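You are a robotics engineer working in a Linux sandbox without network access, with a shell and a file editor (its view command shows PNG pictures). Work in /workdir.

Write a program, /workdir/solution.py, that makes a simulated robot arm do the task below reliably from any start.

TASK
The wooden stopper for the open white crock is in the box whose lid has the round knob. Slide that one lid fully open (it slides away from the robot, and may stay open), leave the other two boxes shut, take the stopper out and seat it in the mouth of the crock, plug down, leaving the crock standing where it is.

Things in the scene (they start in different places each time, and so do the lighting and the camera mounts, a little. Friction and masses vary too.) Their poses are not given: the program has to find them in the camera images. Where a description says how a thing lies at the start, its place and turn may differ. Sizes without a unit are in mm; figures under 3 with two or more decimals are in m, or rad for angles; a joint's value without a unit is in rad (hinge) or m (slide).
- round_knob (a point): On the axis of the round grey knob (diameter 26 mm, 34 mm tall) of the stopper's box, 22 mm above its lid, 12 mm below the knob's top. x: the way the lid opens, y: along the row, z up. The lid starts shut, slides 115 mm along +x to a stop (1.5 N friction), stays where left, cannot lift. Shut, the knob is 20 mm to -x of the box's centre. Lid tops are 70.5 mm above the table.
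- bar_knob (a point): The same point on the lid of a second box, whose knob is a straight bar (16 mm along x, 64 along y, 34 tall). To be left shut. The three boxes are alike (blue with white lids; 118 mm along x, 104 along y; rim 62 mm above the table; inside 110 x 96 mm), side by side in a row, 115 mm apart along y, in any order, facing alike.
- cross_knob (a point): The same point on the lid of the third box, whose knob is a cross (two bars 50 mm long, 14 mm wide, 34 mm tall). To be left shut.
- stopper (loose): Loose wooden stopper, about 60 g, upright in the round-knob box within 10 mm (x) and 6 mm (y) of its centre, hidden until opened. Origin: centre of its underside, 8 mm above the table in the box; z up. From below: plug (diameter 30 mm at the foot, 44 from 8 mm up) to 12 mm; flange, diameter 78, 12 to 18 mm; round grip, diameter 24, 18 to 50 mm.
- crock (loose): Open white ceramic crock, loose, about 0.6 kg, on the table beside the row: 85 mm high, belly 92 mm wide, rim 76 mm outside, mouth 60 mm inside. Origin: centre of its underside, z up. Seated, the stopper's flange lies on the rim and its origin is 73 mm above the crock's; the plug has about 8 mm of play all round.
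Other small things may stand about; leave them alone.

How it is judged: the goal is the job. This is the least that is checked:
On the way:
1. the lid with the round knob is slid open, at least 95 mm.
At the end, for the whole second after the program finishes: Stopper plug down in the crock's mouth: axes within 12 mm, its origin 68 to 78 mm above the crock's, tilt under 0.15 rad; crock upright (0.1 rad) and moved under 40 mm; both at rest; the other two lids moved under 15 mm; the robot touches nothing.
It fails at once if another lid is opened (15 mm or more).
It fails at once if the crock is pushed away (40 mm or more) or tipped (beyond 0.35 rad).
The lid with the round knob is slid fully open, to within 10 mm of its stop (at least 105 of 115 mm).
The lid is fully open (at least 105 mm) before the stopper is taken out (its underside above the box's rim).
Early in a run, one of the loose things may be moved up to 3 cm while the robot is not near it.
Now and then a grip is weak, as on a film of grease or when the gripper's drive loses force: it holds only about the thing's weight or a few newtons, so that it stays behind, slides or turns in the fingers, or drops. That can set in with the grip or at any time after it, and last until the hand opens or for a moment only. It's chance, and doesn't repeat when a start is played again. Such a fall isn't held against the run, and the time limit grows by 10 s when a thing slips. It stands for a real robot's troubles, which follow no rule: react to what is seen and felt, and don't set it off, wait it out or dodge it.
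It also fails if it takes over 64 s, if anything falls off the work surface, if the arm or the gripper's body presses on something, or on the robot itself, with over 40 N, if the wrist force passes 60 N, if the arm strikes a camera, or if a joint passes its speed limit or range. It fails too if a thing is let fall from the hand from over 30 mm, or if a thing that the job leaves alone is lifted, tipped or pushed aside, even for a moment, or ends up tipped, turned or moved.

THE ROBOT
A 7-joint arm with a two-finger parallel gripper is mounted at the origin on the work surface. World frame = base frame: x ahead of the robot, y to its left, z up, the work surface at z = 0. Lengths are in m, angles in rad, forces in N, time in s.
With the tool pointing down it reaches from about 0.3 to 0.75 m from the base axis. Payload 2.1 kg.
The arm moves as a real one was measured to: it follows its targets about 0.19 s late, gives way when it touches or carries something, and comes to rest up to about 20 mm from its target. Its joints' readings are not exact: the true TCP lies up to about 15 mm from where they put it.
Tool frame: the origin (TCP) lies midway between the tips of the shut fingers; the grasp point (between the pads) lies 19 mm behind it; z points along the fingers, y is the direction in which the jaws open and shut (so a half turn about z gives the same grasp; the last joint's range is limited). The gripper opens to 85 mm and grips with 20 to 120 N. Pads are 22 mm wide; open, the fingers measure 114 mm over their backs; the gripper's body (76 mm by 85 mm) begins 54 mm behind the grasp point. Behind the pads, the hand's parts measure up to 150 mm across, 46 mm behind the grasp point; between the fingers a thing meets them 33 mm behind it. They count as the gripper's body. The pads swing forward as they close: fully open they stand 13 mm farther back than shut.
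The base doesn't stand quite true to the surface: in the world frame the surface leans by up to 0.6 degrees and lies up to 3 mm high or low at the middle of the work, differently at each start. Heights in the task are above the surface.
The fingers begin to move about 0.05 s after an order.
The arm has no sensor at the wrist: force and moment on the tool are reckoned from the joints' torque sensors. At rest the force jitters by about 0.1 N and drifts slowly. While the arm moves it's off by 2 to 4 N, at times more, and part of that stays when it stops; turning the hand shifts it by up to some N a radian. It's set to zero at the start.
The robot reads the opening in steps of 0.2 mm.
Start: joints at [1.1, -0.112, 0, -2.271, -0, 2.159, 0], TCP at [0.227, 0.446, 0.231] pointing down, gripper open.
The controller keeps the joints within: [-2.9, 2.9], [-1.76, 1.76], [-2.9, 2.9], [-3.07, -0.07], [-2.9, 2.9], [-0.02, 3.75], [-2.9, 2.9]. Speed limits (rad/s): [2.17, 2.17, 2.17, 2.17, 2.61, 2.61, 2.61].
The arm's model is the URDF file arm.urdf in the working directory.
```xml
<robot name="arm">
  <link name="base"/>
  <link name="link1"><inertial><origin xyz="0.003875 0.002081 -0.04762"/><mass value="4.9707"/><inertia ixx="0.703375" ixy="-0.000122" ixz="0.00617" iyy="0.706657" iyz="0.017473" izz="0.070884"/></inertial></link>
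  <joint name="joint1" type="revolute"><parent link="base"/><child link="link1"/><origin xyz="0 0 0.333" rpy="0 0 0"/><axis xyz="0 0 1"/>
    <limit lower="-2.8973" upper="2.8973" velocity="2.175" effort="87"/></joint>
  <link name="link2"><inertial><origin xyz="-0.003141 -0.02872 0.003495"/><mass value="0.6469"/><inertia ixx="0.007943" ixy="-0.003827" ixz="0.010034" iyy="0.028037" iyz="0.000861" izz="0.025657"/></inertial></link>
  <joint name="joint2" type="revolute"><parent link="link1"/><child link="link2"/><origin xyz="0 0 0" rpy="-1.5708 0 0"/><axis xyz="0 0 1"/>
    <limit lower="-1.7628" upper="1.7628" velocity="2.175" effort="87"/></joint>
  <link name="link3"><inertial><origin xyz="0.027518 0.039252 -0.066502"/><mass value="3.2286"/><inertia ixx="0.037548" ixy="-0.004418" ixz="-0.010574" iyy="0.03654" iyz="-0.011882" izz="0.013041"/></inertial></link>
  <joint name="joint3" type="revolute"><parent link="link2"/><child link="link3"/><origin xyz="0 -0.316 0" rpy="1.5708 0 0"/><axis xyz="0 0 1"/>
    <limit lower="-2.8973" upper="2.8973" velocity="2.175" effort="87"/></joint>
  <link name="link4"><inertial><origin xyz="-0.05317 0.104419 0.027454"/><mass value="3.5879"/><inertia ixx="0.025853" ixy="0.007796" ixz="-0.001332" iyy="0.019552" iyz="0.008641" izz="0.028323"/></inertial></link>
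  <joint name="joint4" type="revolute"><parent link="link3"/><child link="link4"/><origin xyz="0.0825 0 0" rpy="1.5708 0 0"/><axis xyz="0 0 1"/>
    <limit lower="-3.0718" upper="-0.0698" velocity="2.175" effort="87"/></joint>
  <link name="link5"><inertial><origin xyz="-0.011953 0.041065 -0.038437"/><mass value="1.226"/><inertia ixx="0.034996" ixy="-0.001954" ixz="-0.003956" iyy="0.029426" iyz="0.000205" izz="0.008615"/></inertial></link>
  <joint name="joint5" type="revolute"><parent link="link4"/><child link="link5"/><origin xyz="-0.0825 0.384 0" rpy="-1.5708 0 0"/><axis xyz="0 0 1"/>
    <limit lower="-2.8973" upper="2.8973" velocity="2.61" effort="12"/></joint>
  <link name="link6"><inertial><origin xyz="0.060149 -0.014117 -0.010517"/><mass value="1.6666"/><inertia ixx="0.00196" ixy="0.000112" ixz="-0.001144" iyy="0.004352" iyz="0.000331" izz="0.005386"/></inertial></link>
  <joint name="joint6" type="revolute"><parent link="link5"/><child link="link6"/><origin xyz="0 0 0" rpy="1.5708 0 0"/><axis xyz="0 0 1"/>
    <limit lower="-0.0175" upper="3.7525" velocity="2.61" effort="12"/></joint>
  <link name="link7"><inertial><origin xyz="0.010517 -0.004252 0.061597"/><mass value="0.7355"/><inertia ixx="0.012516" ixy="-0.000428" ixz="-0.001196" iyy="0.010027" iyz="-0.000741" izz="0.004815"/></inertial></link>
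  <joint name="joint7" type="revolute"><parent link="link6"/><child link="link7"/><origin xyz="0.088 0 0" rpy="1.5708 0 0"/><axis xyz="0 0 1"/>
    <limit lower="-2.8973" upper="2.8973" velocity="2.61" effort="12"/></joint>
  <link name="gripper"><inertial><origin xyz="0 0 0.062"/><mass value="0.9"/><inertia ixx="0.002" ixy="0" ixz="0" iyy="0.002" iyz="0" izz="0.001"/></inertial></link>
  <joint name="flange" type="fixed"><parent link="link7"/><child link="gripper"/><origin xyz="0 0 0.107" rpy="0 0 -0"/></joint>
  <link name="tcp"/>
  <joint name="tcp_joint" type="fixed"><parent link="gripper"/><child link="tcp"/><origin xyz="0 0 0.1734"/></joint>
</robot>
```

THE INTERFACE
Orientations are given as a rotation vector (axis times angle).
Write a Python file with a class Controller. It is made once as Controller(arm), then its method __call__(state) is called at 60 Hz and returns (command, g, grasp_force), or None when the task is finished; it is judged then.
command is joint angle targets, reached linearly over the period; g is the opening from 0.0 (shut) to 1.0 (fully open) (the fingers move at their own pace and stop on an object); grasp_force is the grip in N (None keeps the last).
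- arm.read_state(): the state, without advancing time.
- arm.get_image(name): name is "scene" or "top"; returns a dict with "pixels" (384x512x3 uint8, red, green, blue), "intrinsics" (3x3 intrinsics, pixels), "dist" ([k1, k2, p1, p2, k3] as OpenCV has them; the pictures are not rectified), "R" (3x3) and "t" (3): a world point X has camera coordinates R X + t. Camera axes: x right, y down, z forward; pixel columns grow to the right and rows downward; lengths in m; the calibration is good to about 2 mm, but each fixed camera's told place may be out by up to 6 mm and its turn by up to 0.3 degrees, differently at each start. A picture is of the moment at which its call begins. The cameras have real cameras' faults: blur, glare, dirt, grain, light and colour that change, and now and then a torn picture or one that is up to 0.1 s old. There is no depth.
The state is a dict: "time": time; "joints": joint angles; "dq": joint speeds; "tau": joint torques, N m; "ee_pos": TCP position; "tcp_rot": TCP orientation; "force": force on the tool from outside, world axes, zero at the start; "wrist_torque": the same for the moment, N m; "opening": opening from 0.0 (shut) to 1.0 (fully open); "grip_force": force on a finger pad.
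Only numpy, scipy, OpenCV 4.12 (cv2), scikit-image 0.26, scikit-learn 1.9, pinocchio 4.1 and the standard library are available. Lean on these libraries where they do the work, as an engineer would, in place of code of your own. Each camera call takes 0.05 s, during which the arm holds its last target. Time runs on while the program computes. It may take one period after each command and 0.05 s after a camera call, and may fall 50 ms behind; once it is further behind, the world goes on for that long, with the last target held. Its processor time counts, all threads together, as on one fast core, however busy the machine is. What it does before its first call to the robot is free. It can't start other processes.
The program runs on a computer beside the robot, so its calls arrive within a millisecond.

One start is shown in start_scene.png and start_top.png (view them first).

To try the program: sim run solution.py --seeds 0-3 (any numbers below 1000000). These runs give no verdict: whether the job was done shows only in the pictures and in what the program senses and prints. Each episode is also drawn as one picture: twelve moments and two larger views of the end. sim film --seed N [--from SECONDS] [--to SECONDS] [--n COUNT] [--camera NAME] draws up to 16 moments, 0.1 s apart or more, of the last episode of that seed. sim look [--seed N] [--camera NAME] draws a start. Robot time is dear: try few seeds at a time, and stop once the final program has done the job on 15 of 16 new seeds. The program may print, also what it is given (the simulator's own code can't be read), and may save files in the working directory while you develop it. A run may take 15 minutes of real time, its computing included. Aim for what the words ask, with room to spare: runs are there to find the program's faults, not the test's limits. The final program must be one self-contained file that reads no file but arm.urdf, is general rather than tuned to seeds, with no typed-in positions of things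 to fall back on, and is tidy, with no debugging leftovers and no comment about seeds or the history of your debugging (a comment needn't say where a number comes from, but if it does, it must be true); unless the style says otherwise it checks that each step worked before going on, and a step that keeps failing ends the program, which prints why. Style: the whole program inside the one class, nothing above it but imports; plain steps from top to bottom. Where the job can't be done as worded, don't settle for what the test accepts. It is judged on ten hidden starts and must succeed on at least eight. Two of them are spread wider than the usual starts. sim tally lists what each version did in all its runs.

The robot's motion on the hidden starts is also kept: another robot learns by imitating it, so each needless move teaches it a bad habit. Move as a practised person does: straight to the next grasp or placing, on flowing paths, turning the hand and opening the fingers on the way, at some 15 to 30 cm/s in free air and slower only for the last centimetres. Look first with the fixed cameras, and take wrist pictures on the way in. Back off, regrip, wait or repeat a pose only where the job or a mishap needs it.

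```bash
cd /workdir; ls -la; sim --help; nproc
```

View /workdir/start_scene.png

View /workdir/start_top.png

```text
total 492
drwxr-xr-x  3 agent agent   4096 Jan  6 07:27 .
drwxr-xr-x 23 root  root    4096 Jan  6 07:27 ..
-rw-r--r--  1 agent agent   3563 Jan  1  1970 arm.urdf
drwxr-xr-x  2 agent agent   4096 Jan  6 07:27 pics
-rw-r--r--  1 agent agent 294680 Jan  1  1970 start_scene.png
-rw-r--r--  1 agent agent 192159 Jan  1  1970 start_top.png
usage: sim [-h] {run,look,film,tally} ...

positional arguments:
  {run,look,film,tally}

options:
  -h, --help            show this help message and exit
4
```

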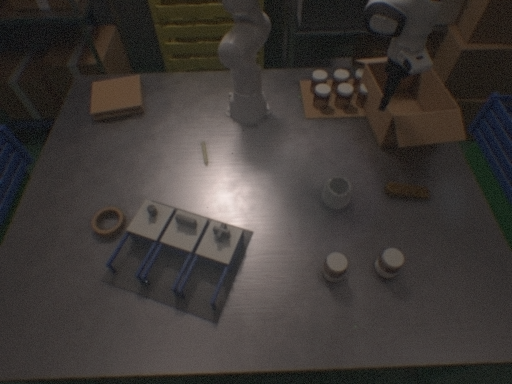

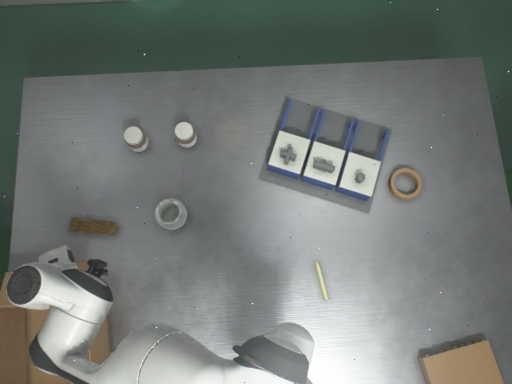

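```bash
cd /workdir; for c in run look film tally; do sim $c --help; done; ls pics; cat arm.urdf | tail -8; python3 -c "import cv2,pinocchio;print(cv2.__version__)"; python3 -c "import matplotlib"; sim tally
```

```bash
cd /workdir; sim look --seed 1; ls -R pics
```

```text
usage: sim run [-h] [--seeds SEEDS] [--film] program

positional arguments:
  program

options:
  -h, --help     show this help message and exit
  --seeds SEEDS
  --film
usage: sim look [-h] [--seed SEED] [--camera CAMERA]

options:
  -h, --help       show this help message and exit
  --seed SEED
  --camera CAMERA
usage: sim film [-h] [--seed SEED] [--from START] [--to STOP] [--n N]
                [--camera CAMERA]

options:
  -h, --help       show this help message and exit
  --seed SEED
  --from START
  --to STOP
  --n N
  --camera CAMERA
usage: sim tally [-h] [program]

positional arguments:
  program

options:
  -h, --help  show this help message and exit
  <link name="link7"><inertial><origin xyz="0.010517 -0.004252 0.061597"/><mass value="0.7355"/><inertia ixx="0.012516" ixy="-0.000428" ixz="-0.001196" iyy="0.010027" iyz="-0.000741" izz="0.004815"/></inertial></link>
  <joint name="joint7" type="revolute"><parent link="link6"/><child link="link7"/><origin xyz="0.088 0 0" rpy="1.5708 0 0"/><axis xyz="0 0 1"/>
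    <limit lower="-2.8973" upper="2.8973" velocity="2.61" effort="12"/></joint>
  <link name="gripper"><inertial><origin xyz="0 0 0.062"/><mass value="0.9"/><inertia ixx="0.002" ixy="0" ixz="0" iyy="0.002" iyz="0" izz="0.001"/></inertial></link>
  <joint name="flange" type="fixed"><parent link="link7"/><child link="gripper"/><origin xyz="0 0 0.107" rpy="0 0 -0"/></joint>
  <link name="tcp"/>
  <joint name="tcp_joint" type="fixed"><parent link="gripper"/><child link="tcp"/><origin xyz="0 0 0.1734"/></joint>
</robot>4.12.0
no runs yet
Traceback (most recent call last):
  File "<string>", line 1, in <module>
    import matplotlib
ModuleNotFoundError: No module named 'matplotlib'
```

```text
picture: /workdir/pics/look_1.png
pics:
look_1.png
```

View /workdir/pics/look_1.png

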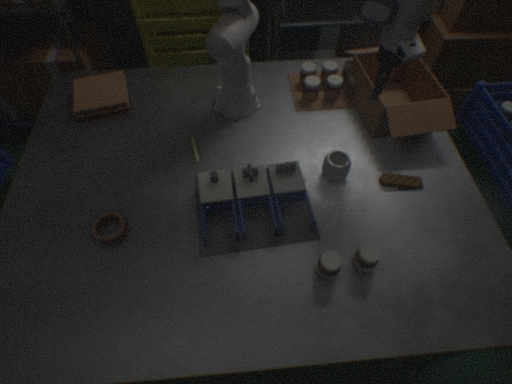

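```bash
cd /workdir; mkdir -p data; cat > cap.py <<'E'
import numpy as np, pickle, time, os
class Controller:
    def __init__(s, arm): s.arm=arm
    def __call__(s, st):
        d={'state':st,'scene':[], 'top':[]}
        for i in range(4):
            for n in ('top','scene'): d[n].append(s.arm.get_image(n))
        k=len(os.listdir('/workdir/data'))
        pickle.dump(d,open('/workdir/data/cap_%d.pkl'%time.time_ns(),'wb'))
        print(k, {a:np.round(b,4).tolist() for a,b in d['top'][0].items() if a!='pixels'}, s.arm.read_state()['time'])
        return None
E
time sim run cap.py --seeds 0-3; ls data pics
```

```text
seed 0: ran (1.7 s)
  peaks (forces smoothed over 0.04 s; joint_speed as a share of its limit): {'wrist_N': 0.04, 'joint_speed': 0.0}
  printed:
    3 {'intrinsics': [[428.84, 0.0, 255.5], [0.0, 428.84, 191.5], [0.0, 0.0, 1.0]], 'dist': [0.0, 0.0, 0.0, 0.0, 0.0], 'R': [[-0.0223, -0.9997, -0.0078], [-0.9742, 0.0235, -0.2245], [0.2246, 0.0026, -0.9745]], 't': [0.0233, 0.4858, 1.2607]} 0.4
seed 1: ran (1.7 s)
  peaks (forces smoothed over 0.04 s; joint_speed as a share of its limit): {'wrist_N': 0.04, 'joint_speed': 0.0}
  printed:
    0 {'intrinsics': [[428.84, 0.0, 255.5], [0.0, 428.84, 191.5], [0.0, 0.0, 1.0]], 'dist': [0.0, 0.0, 0.0, 0.0, 0.0], 'R': [[-0.0366, -0.9993, -0.0091], [-0.9741, 0.0377, -0.2231], [0.2233, 0.0006, -0.9748]], 't': [0.0463, 0.4815, 1.283]} 0.4
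seed 2: ran (1.7 s)
  peaks (forces smoothed over 0.04 s; joint_speed as a share of its limit): {'wrist_N': 0.05, 'joint_speed': 0.0}
  printed:
    1 {'intrinsics': [[428.84, 0.0, 255.5], [0.0, 428.84, 191.5], [0.0, 0.0, 1.0]], 'dist': [0.0, 0.0, 0.0, 0.0, 0.0], 'R': [[-0.0841, -0.9965, -0.0043], [-0.9697, 0.0828, -0.23], [0.2296, -0.0151, -0.9732]], 't': [0.0552, 0.4866, 1.2827]} 0.4
seed 3: ran (1.7 s)
  peaks (forces smoothed over 0.04 s; joint_speed as a share of its limit): {'wrist_N': 0.03, 'joint_speed': 0.0}
  printed:
    2 {'intrinsics': [[428.84, 0.0, 255.5], [0.0, 428.84, 191.5], [0.0, 0.0, 1.0]], 'dist': [0.0, 0.0, 0.0, 0.0, 0.0], 'R': [[0.082, -0.9966, 0.006], [-0.9741, -0.0814, -0.211], [0.2108, 0.0115, -0.9775]], 't': [-0.0004, 0.4674, 1.2875]} 0.4
4 run
data:
cap_1799220745819767636.pkl
cap_1799220748463032738.pkl
cap_1799220748968537758.pkl
cap_1799220749668098583.pkl

pics:
look_1.png

real	0m20.495s
user	0m0.059s
sys	0m0.005s
```

```bash
cd /workdir; cat > v.py <<'E'
import pickle,glob,numpy as np,cv2
fs=sorted(glob.glob('data/cap_*.pkl'))
rows=[]
for f in fs:
    d=pickle.load(open(f,'rb'))
    s=d['scene'][0]; print({a:np.round(b,4).tolist() for a,b in s.items() if a!='pixels'}, -s['R'].T@s['t'], -d['top'][0]['R'].T@d['top'][0]['t'])
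    rows.append(np.hstack([d['top'][0]['pixels'],s['pixels']]))
print(d['state'])
cv2.imwrite('pics/a.png',np.vstack(rows)[...,::-1])
E
python3 v.py
```

View /workdir/pics/a.png

```text
{'intrinsics': [[343.84, 0.0, 256.3], [0.0, 343.68, 191.82], [0.0, 0.0, 1.0]], 'dist': [-0.028, 0.0185, 0.0, 0.0, 0.0], 'R': [[0.0858, 0.9963, 0.0054], [0.8226, -0.0678, -0.5645], [-0.562, 0.0528, -0.8254]], 't': [-0.0783, -0.3435, 1.3869]} [ 1.06876347 -0.01853436  0.95131947] [0.18422074 0.02730186 1.35840676]
{'intrinsics': [[343.84, 0.0, 256.3], [0.0, 343.68, 191.82], [0.0, 0.0, 1.0]], 'dist': [-0.028, 0.0185, 0.0, 0.0, 0.0], 'R': [[0.0276, 0.9996, -0.0038], [0.8372, -0.0252, -0.5464], [-0.5463, 0.0119, -0.8375]], 't': [-0.0277, -0.3646, 1.409]} [1.07565628 0.00171035 0.98081035] [0.18201272 0.03407098 1.36040926]
{'intrinsics': [[343.84, 0.0, 256.3], [0.0, 343.68, 191.82], [0.0, 0.0, 1.0]], 'dist': [-0.028, 0.0185, 0.0, 0.0, 0.0], 'R': [[0.043, 0.9991, -0.0016], [0.8417, -0.0371, -0.5386], [-0.5382, 0.0218, -0.8426]], 't': [-0.0346, -0.3677, 1.4045]} [ 1.06684635 -0.0097571   0.98526033] [0.18394004 0.02280043 1.35717299]
{'intrinsics': [[343.84, 0.0, 256.3], [0.0, 343.68, 191.82], [0.0, 0.0, 1.0]], 'dist': [-0.028, 0.0185, 0.0, 0.0, 0.0], 'R': [[0.0359, 0.9993, 0.0109], [0.8396, -0.0242, -0.5427], [-0.5421, 0.0287, -0.8398]], 't': [-0.0457, -0.3474, 1.4112]} [ 1.05825258 -0.00319295  0.99714678] [0.19071493 0.00853961 1.33770349]
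{'time': 0.0, 'joints': array([ 1.09999882e+00, -1.09167423e-01,  2.25164021e-06, -2.27063636e+00,
       -1.94926508e-07,  2.15932137e+00,  2.47580144e-06]), 'dq': array([-6.58008261e-04, -8.49642510e-04, -4.08713086e-04, -4.34452920e-04,
        1.92636732e-04,  1.11585039e-03, -7.39870225e-05]), 'tau': array([ -0.07320602, -26.70242764,  -0.18220573,  22.50005658,
         0.57702594,   2.45497648,  -0.02773488]), 'ee_pos': array([0.22673478, 0.44548039, 0.23018351]), 'tcp_rot': array([ 2.67732747,  1.64148102, -0.00287453]), 'force': array([0., 0., 0.]), 'wrist_torque': array([-0.00180645, -0.00116848, -0.00271718]), 'grip_force': 0.0, 'opening': 1.0004683840749413}
```

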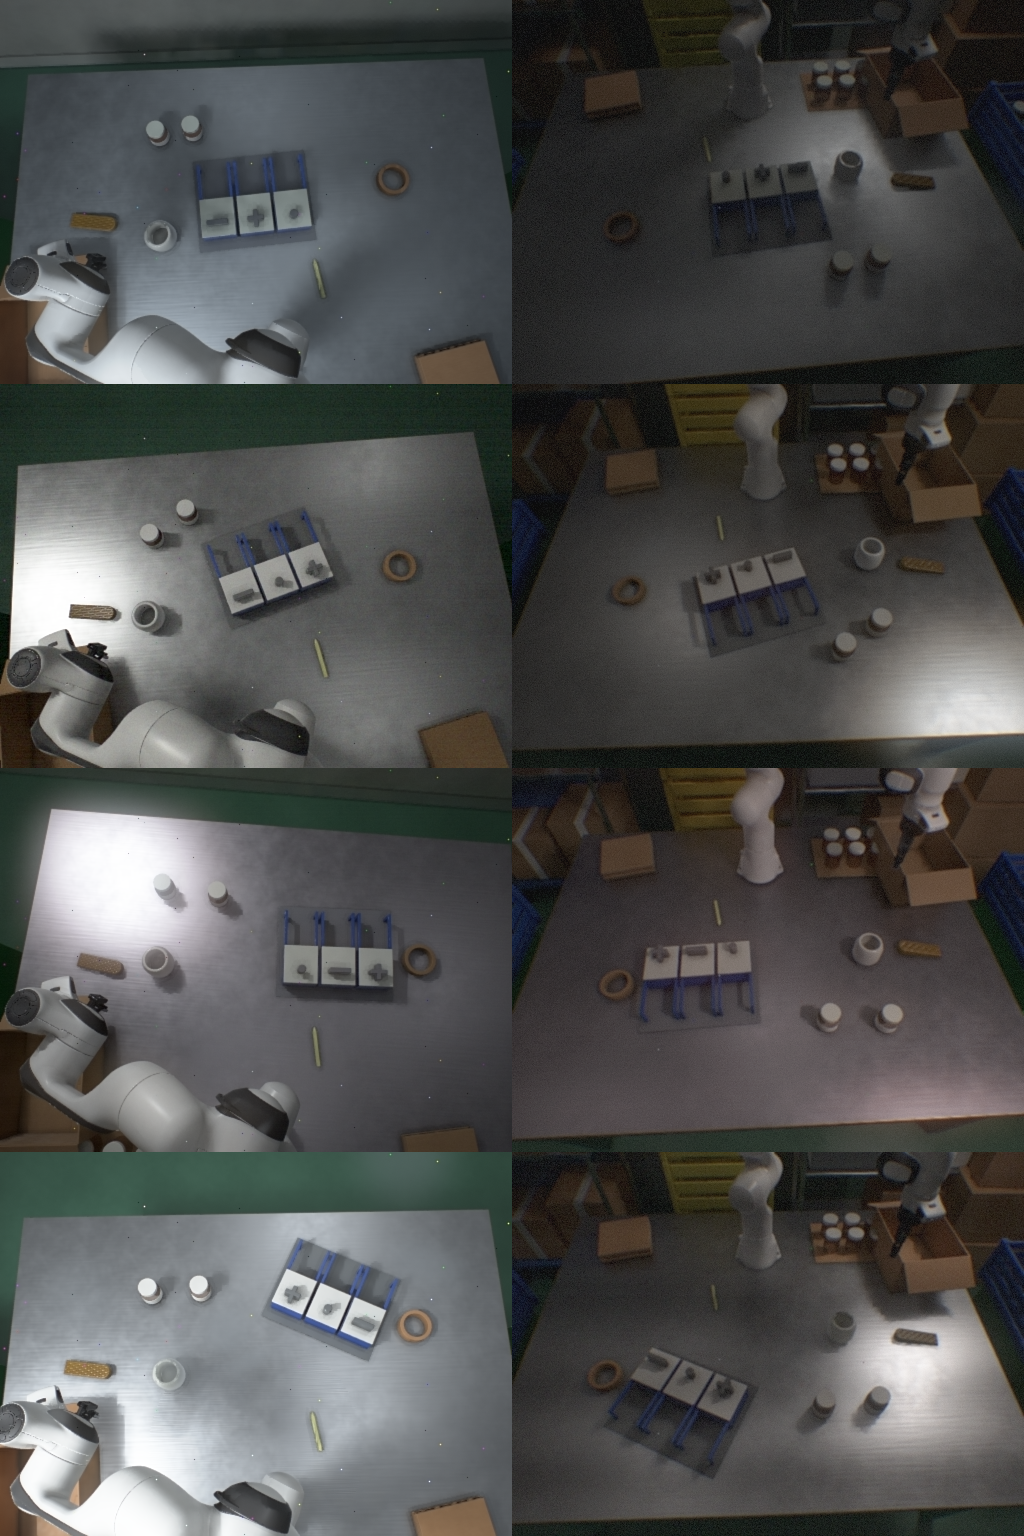

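```bash
cd /workdir; cat > v.py <<'E'
import pickle,glob,numpy as np,cv2
fs=sorted(glob.glob('data/cap_*.pkl'))
rows=[]
C=[((255,200),(160,236),(255,205),(336,165)),((275,185),(148,233),(245,210),(358,170)),((338,185),(158,195),(188,205),(355,180)),((330,148),(168,222),(175,255),(330,178))]
for f,c in zip(fs,C):
    d=pickle.load(open(f,'rb'))
    r=[]
    for (n,h),p in zip((('top',75),('top',30),('scene',85),('scene',30)),c):
        im=np.mean([x['pixels'] for x in d[n][:1]],0)[p[1]-h:p[1]+h,p[0]-h:p[0]+h]
        im=im/np.percentile(im,99.7)*255
        r.append(cv2.resize(im,(450,450),interpolation=cv2.INTER_CUBIC))
    rows.append(np.hstack(r))
    print([[round(x['pixels'].mean(),1) for x in d[n]] for n in ('top','scene')])
cv2.imwrite('pics/a.png',np.vstack(rows)[...,::-1].clip(0,255))
E
python3 v.py
```

View /workdir/pics/a.png

```text
[[np.float64(83.4), np.float64(83.2), np.float64(83.2), np.float64(83.3)], [np.float64(42.2), np.float64(42.2), np.float64(42.2), np.float64(42.2)]]
[[np.float64(90.4), np.float64(90.4), np.float64(90.6), np.float64(90.9)], [np.float64(58.3), np.float64(58.2), np.float64(58.2), np.float64(58.2)]]
[[np.float64(95.1), np.float64(95.1), np.float64(95.1), np.float64(95.2)], [np.float64(63.3), np.float64(63.3), np.float64(63.2), np.float64(63.2)]]
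[[np.float64(131.5), np.float64(131.3), np.float64(131.5), np.float64(131.5)], [np.float64(66.8), np.float64(66.8), np.float64(66.9), np.float64(67.1)]]
[ WARN:0@0.651] global loadsave.cpp:1063 imwrite_ Unsupported depth image for selected encoder is fallbacked to CV_8U.
```

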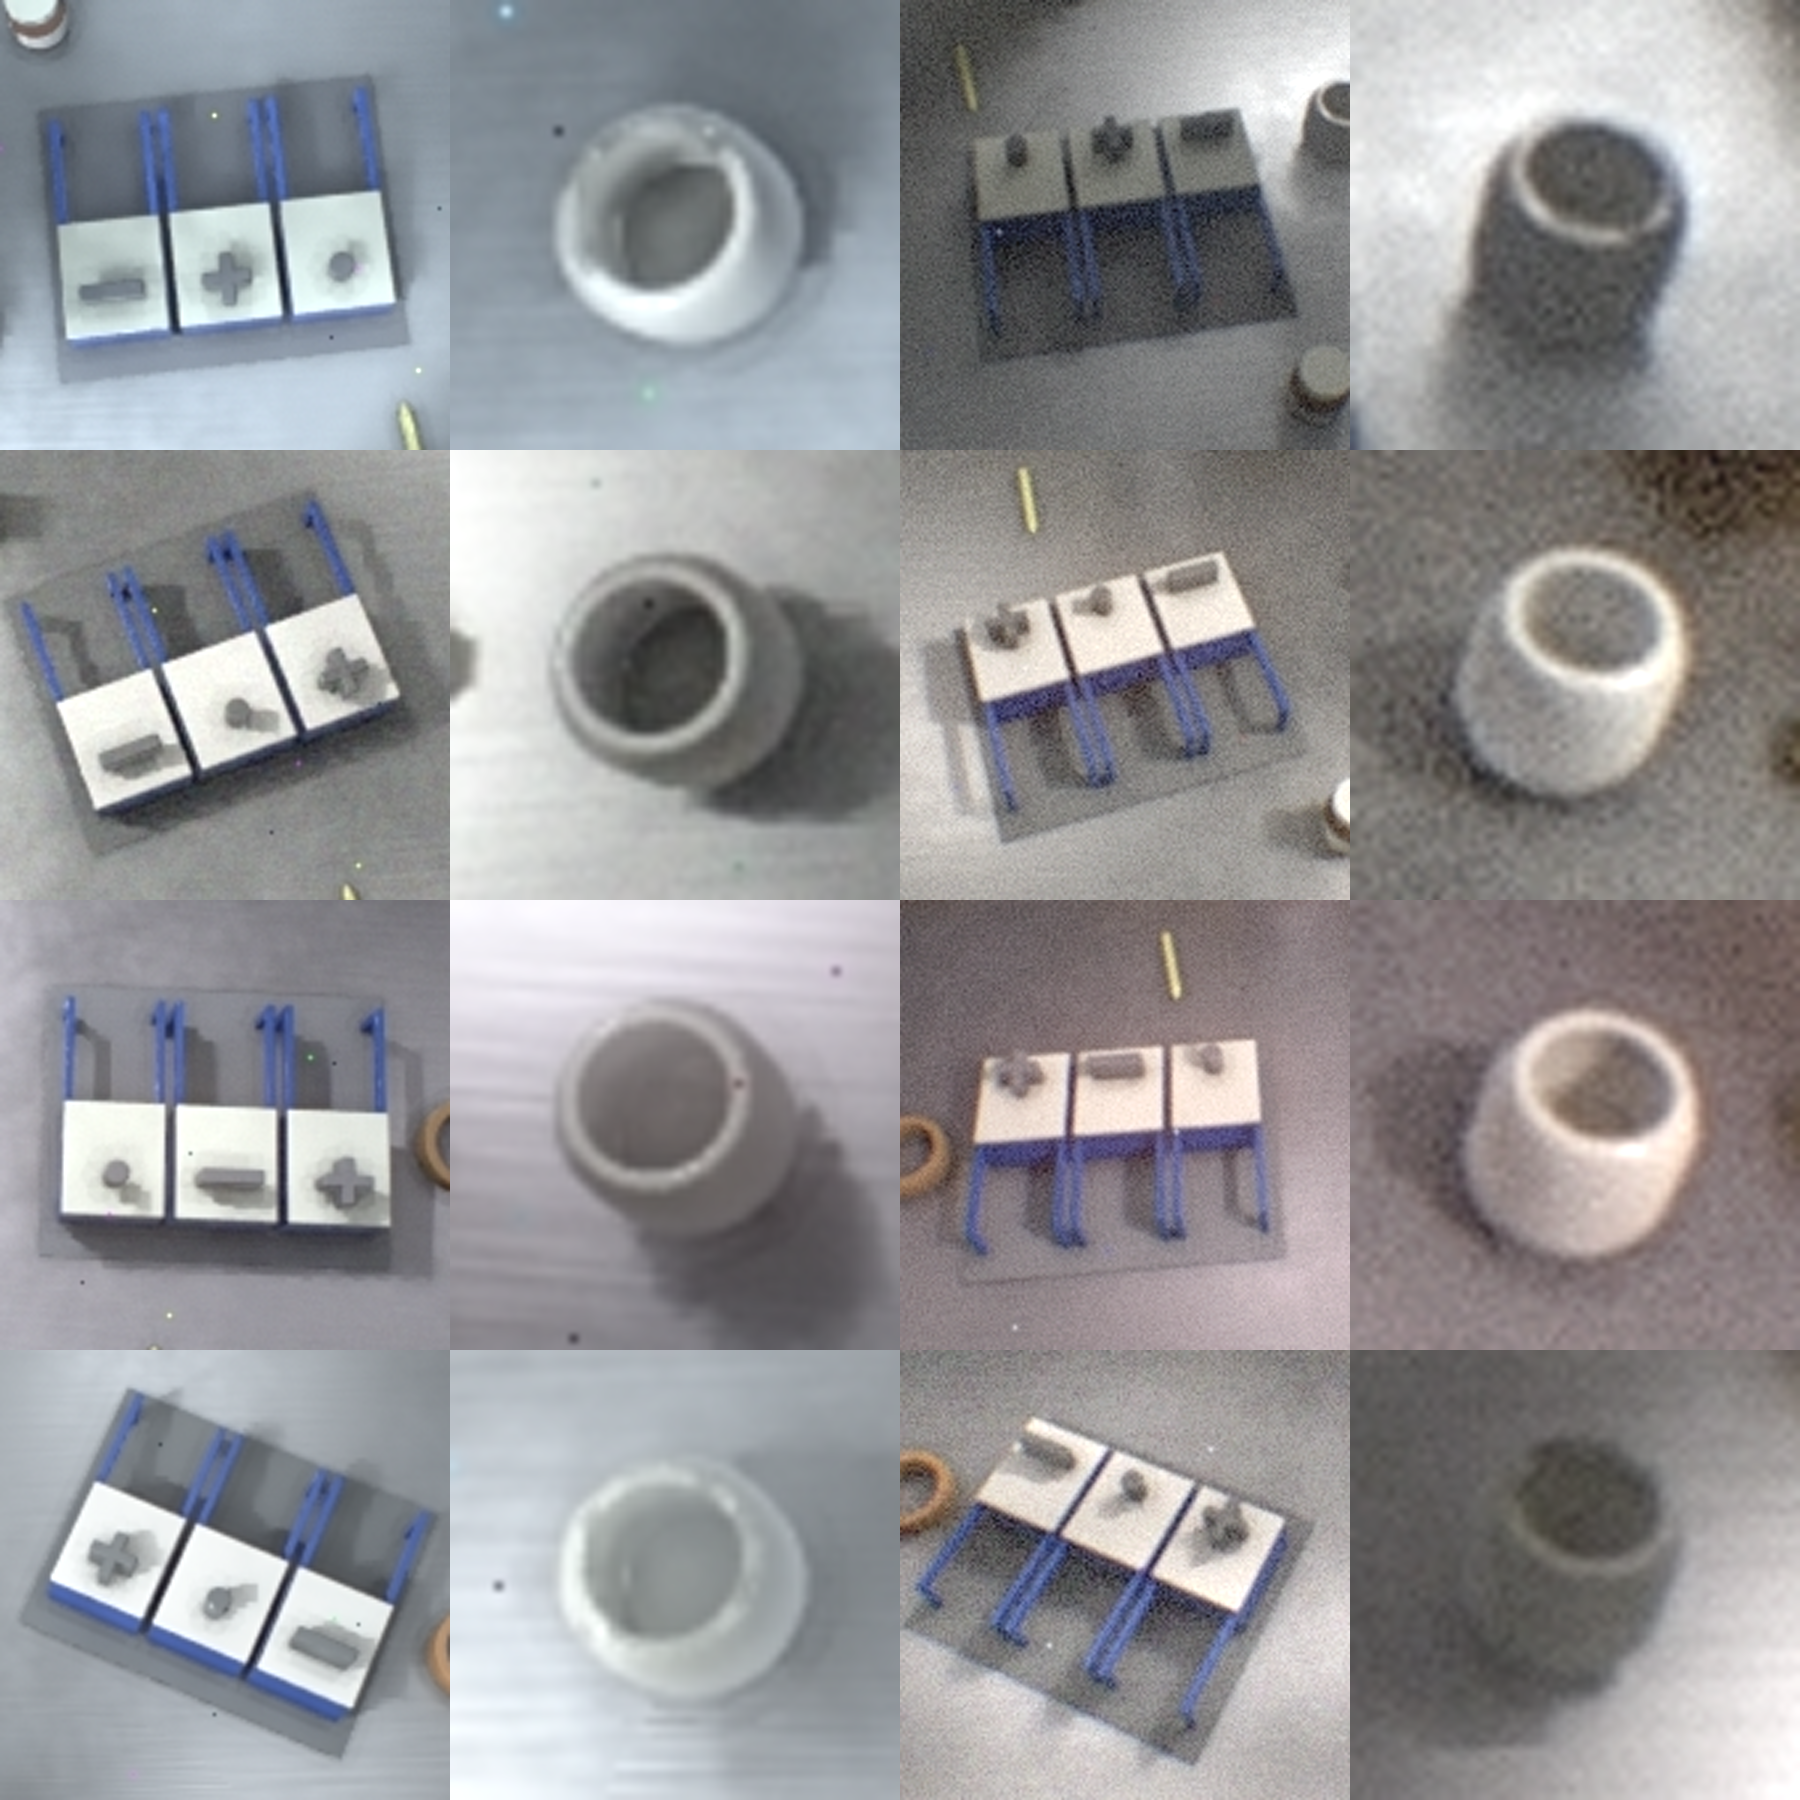

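```bash
cd /workdir; cat > cap.py <<'E'
import numpy as np, pickle, time, os
class Controller:
    def __init__(s, arm): s.arm=arm
    def __call__(s, st):
        d={'state':st,'scene':[], 'top':[]}
        for i in range(3):
            for n in ('top','scene'): d[n].append(s.arm.get_image(n))
        k=time.time_ns()
        pickle.dump(d,open('/workdir/data/cap_%d.pkl'%k,'wb'))
        print('FILE',k)
        return None
E
sim run cap.py --seeds 4-27 > cap.log; python3 - <<'E'
import re,os,glob
old=sorted(glob.glob('data/cap_*'))[:4]
for f,s in zip(old,(1,2,3,0)): os.rename(f,'data/s%03d.pkl'%s)
for s,k in re.findall(r'seed (\d+):.*?FILE (\d+)',open('cap.log').read(),re.S): os.rename('data/cap_%s.pkl'%k,'data/s%03d.pkl'%int(s))
import pickle,cv2,numpy as np
fs=sorted(glob.glob('data/s*'))[4:]
ims=[pickle.load(open(f,'rb'))['top'][0]['pixels'][30:330,20:480] for f in fs]
cv2.imwrite('pics/a.png',np.vstack([np.hstack(ims[i:i+4]) for i in range(0,24,4)])[...,::-1])
E
```

View /workdir/pics/a.png

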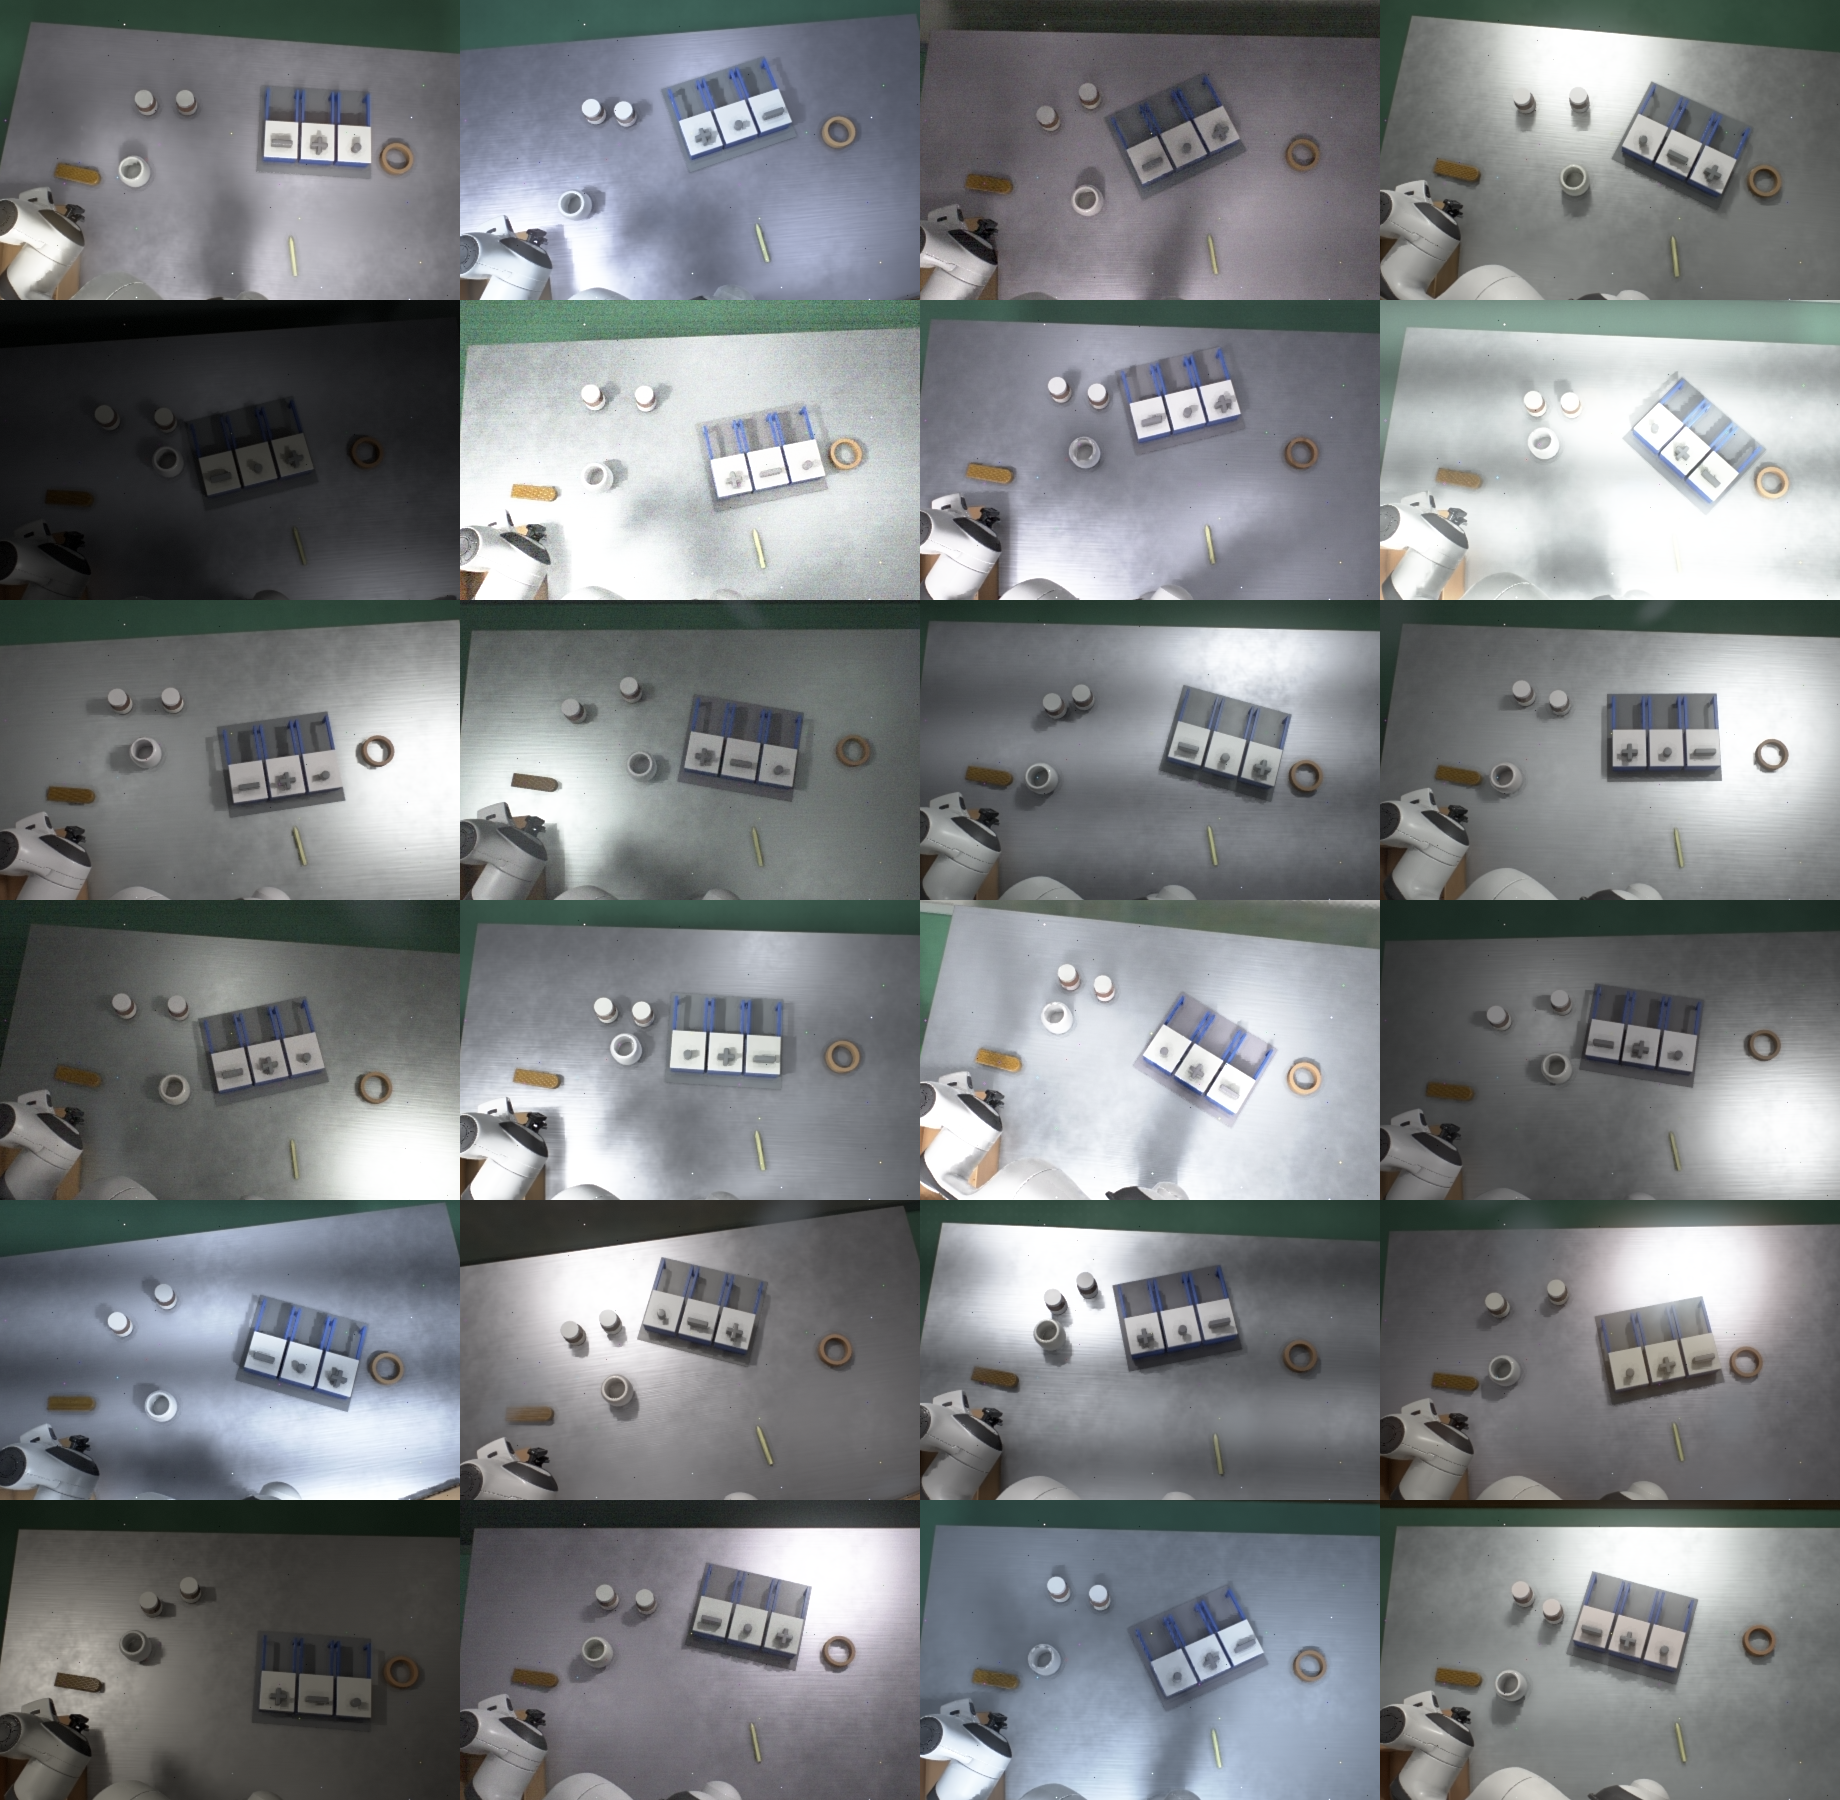

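```bash
cd /workdir; cat > p0.py <<'E'
import pickle,glob,numpy as np,cv2,time
from scipy.optimize import minimize
from scipy.ndimage import map_coordinates
def project(c,X):
    p=X@c['R'].T+c['t']; u=p[...,:2]/p[...,2:]; r2=(u**2).sum(-1,keepdims=True); k=c['dist']
    u=u*(1+k[0]*r2+k[1]*r2**2); K=c['intrinsics']
    return u*[K[0,0],K[1,1]]+K[:2,2]
def Rz(a): return np.array([[np.cos(a),-np.sin(a),0],[np.sin(a),np.cos(a),0],[0,0,1]])
def rect(c,im,o,a,xs,ys):
    G=np.stack(np.broadcast_arrays(xs[:,None],ys[None],0.),-1)@Rz(a).T+o
    return cv2.remap(im,project(c,G).astype('f4'),None,cv2.INTER_LINEAR,borderMode=cv2.BORDER_REPLICATE)
def load(s):
    d=pickle.load(open('data/s%03d.pkl'%s,'rb')); o={}
    for n in('top','scene'):
        c=dict(d[n][0]); c['im']=np.median([x['pixels'] for x in d[n][:3]],0).astype('f4'); o[n]=c
    return o
def coarse(c):
    xs=np.arange(.15,1.0,.004); ys=np.arange(-.6,.6,.004)
    L=np.log(rect(c,c['im'],[0,0,.066],0,xs,ys)+8)
    b=L[...,2]-L[...,:2].mean(-1); b-=cv2.GaussianBlur(b,(0,0),8)
    g=np.arange(-55,56)*.004; best=(-1,)
    for a in np.radians(np.arange(-60,61,3)):
        X=g[:,None]*np.cos(a)+g[None]*np.sin(a); Y=-g[:,None]*np.sin(a)+g[None]*np.cos(a)
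        y=np.abs((Y+.0575)%.115-.0575); ins=np.abs(Y)<.17
        T=((y>.044)&(y<.054)&ins&(X>.059)&(X<.175))*1.-.3*((y<.05)&ins&(np.abs(X)<.059))+((y<.052)&ins&(X<-.059)&(X>-.07))
        T=cv2.GaussianBlur(T.astype('f4'),(0,0),1)
        r=cv2.matchTemplate(b,T,cv2.TM_CCOEFF_NORMED); _,m,_,(j,i)=cv2.minMaxLoc(r)
        if m>best[0]: best=(m,xs[i+55],ys[j+55],a)
    return best
def edges(hx,hy):
    P=[];N=[]
    for k in(-1,0,1):
        for s in(-1,1):
            for t in np.linspace(-.85,.85,12):
                P+= [(s*hx,k*.115+t*hy,0),(t*hx,k*.115+s*hy,0)]; N+=[(s,0,0),(0,s,0)]
    return np.array(P),np.array(N,float)
def fit(c,p0):
    L=cv2.GaussianBlur(np.log(c['im'][...,:2].mean(-1)+8),(0,0),.6)
    def f(p):
        P,N=edges(p[3]/1e3,p[4]/1e3); Q=np.stack([P-.003*N,P+.003*N])@Rz(p[2]/150).T+[p[0]/1e3,p[1]/1e3,.0705]
        uv=project(c,Q); v=map_coordinates(np.exp(L),[uv[...,1],uv[...,0]],order=1)
        return -(v[0]-v[1]).mean()/np.exp(L).mean()
    x0=np.array([p0[0]*1e3,p0[1]*1e3,p0[2]*150,59,52])
    r=minimize(f,x0,method='Nelder-Mead',options=dict(initial_simplex=np.vstack([x0,x0+np.diag([4,4,4,1,1])]),xatol=.05,fatol=1e-4))
    return r.x,r.fun
if __name__=='__main__':
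  acc={'top':[], 'scene':[]}
  for s in range(28):
    d=load(s); b=coarse(d['top']); p,f=fit(d['top'],b[1:]); q,g=fit(d['scene'],p[:3]/[1e3,1e3,150])
    print(s,np.round(b,3),p.round(1),(q-p*[1,1,1,0,0]).round(1),round(f,2),round(g,2))
    for n,x in(('top',p),('scene',q)):
        im=rect(d[n],d[n]['im'],[x[0]/1e3,x[1]/1e3,.0705],x[2]/150,np.arange(.22,-.12,-.0005),np.arange(.22,-.22,-.0005)); acc[n].append(im/im.mean((0,1))*110)
  cv2.imwrite('pics/a.png',np.hstack([np.mean(acc[n],0) for n in acc])[...,::-1].clip(0,255).astype('u1'))
E
python3 p0.py
```

View /workdir/pics/a.png

```text
0 [ 0.782  0.598 -0.212 -0.471] [ 598.1 -215.2  -67.4   59.6   52. ] [-10.6  -1.5   0.6  59.6  52.4] -0.8 -0.49
1 [0.774 0.414 0.036 0.052] [413.5  33.5  10.9  58.9  51.9] [ 7.  -8.4  1.4 62.7 52.4] -0.66 -0.22
2 [ 0.724  0.478 -0.044  0.262] [477.3 -47.5  41.2  59.1  52.1] [-4.4  4.6  1.2 59.6 52. ] -0.74 -0.48
3 [ 0.681  0.466 -0.216  0.052] [ 464.9 -215.2    6.3   58.8   52. ] [ 5.3  5.   0.2 59.7 52.3] -0.59 -0.53
4 [ 0.767  0.566 -0.216  0.   ] [ 566.9 -219.8    2.1   59.3   51.9] [ 3.8  0.1  0.4 57.  52.2] -0.86 -0.44
5 [ 0.764  0.59  -0.12   0.262] [ 589.8 -119.    35.6   59.    51.4] [ 5.6 -1.7  1.9 59.2 52. ] -0.76 -0.51
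6 [ 0.779  0.546 -0.072  0.471] [545.6 -73.2  69.9  59.1  51.7] [-1.2 -0.2  0.5 65.3 51.8] -0.62 -0.26
7 [ 0.793  0.522 -0.152 -0.367] [ 525.6 -153.6  -55.6   59.    51.9] [-2.2  3.2  0.2 60.  52.2] -0.74 -0.58
8 [ 0.785  0.47  -0.052  0.157] [471.5 -55.1  25.1  59.1  51.7] [ 7.5  1.4 -1.1 60.6 51.5] -0.77 -0.34
9 [ 0.654  0.462 -0.2    0.157] [ 463.9 -200.4   23.9   59.7   52.8] [-7.1  2.1  0.5 59.9 52. ] -0.51 -0.43
10 [ 0.791  0.634 -0.076  0.262] [634.7 -78.8  40.8  59.   51.9] [ 5.3  5.4  0.7 59.  52.1] -0.81 -0.56
11 [ 0.78   0.522 -0.176 -0.733] [ 522.2 -180.7 -107.    60.6   52.8] [ 6.6 -3.4 -0.1 58.4 51.9] -0.4 -0.44
12 [ 0.705  0.426 -0.132  0.105] [ 426.2 -130.1   12.1   58.8   51.7] [ 5.5 -3.  -0.4 59.3 52.1] -0.65 -0.46
13 [ 0.775  0.486 -0.116 -0.157] [ 487.6 -112.8  -27.1   59.1   52. ] [-4.9 -1.6  0.1 59.6 52.1] -0.63 -0.44
14 [ 0.769  0.494 -0.192 -0.262] [ 493.5 -194.9  -38.5   58.9   51.5] [ 3.1 -1.1 -0.5 59.8 52. ] -0.68 -0.58
15 [ 0.769  0.514 -0.116  0.052] [ 515.8 -115.7    5.5   58.8   51.5] [ 6.5 -2.   0.8 59.2 52. ] -0.58 -0.52
16 [ 0.767  0.502 -0.068  0.314] [501.1 -68.6  44.1  59.2  51.8] [ 6.9 11.5 -0.2 59.1 51.8] -0.69 -0.37
17 [ 0.791  0.502 -0.044 -0.052] [501.3 -46.5  -5.6  59.   52. ] [12.4 -6.3  1.4 59.4 52.1] -0.81 -0.49
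18 [ 0.801  0.454 -0.096 -0.471] [454.8 -97.  -68.8  59.7  52.2] [ 0.3  2.9  0.2 63.8 51.8] -0.56 -0.27
19 [ 0.756  0.542 -0.06  -0.209] [544.2 -64.6 -27.7  58.8  51.6] [-6.7 -5.   0.2 59.5 52. ] -0.7 -0.54
20 [ 0.802  0.438 -0.196 -0.419] [ 437.6 -197.1  -62.2   59.6   52.1] [-4.8  4.9 -1.8 64.3 51.8] -0.83 -0.31
21 [ 0.783  0.63  -0.02  -0.419] [632.  -21.1 -60.3  58.9  51.5] [-6.8 -5.4  0.  59.5 52.1] -0.66 -0.41
22 [ 0.794  0.59  -0.04   0.262] [593.9 -38.5  37.   58.9  51.8] [-0.7  6.6  0.2 59.7 51.7] -0.71 -0.56
23 [ 0.559  0.466 -0.128  0.157] [ 462.6 -133.7   26.7   59.    51.6] [-3.3  8.2 -0.1 60.6 52.4] -0.56 -0.58
24 [ 0.683  0.382 -0.192 -0.052] [ 382.  -193.8   -8.8   58.7   51.8] [ 8.5 -7.4  0.8 59.4 52.1] -0.7 -0.42
25 [ 0.775  0.574 -0.14  -0.262] [ 574.2 -144.4  -35.1   58.2   51.2] [ 6.7 -3.6 -1.4 60.  51.9] -0.63 -0.56
26 [ 0.682  0.486 -0.132  0.471] [ 484.7 -129.6   66.8   58.8   51.8] [15.4  6.   0.1 56.9 52.1] -0.68 -0.34
27 [ 0.834  0.542 -0.012 -0.262] [545.6 -10.6 -41.   59.2  51.7] [ 0.7  6.3  0.4 59.9 51.7] -0.59 -0.55
```

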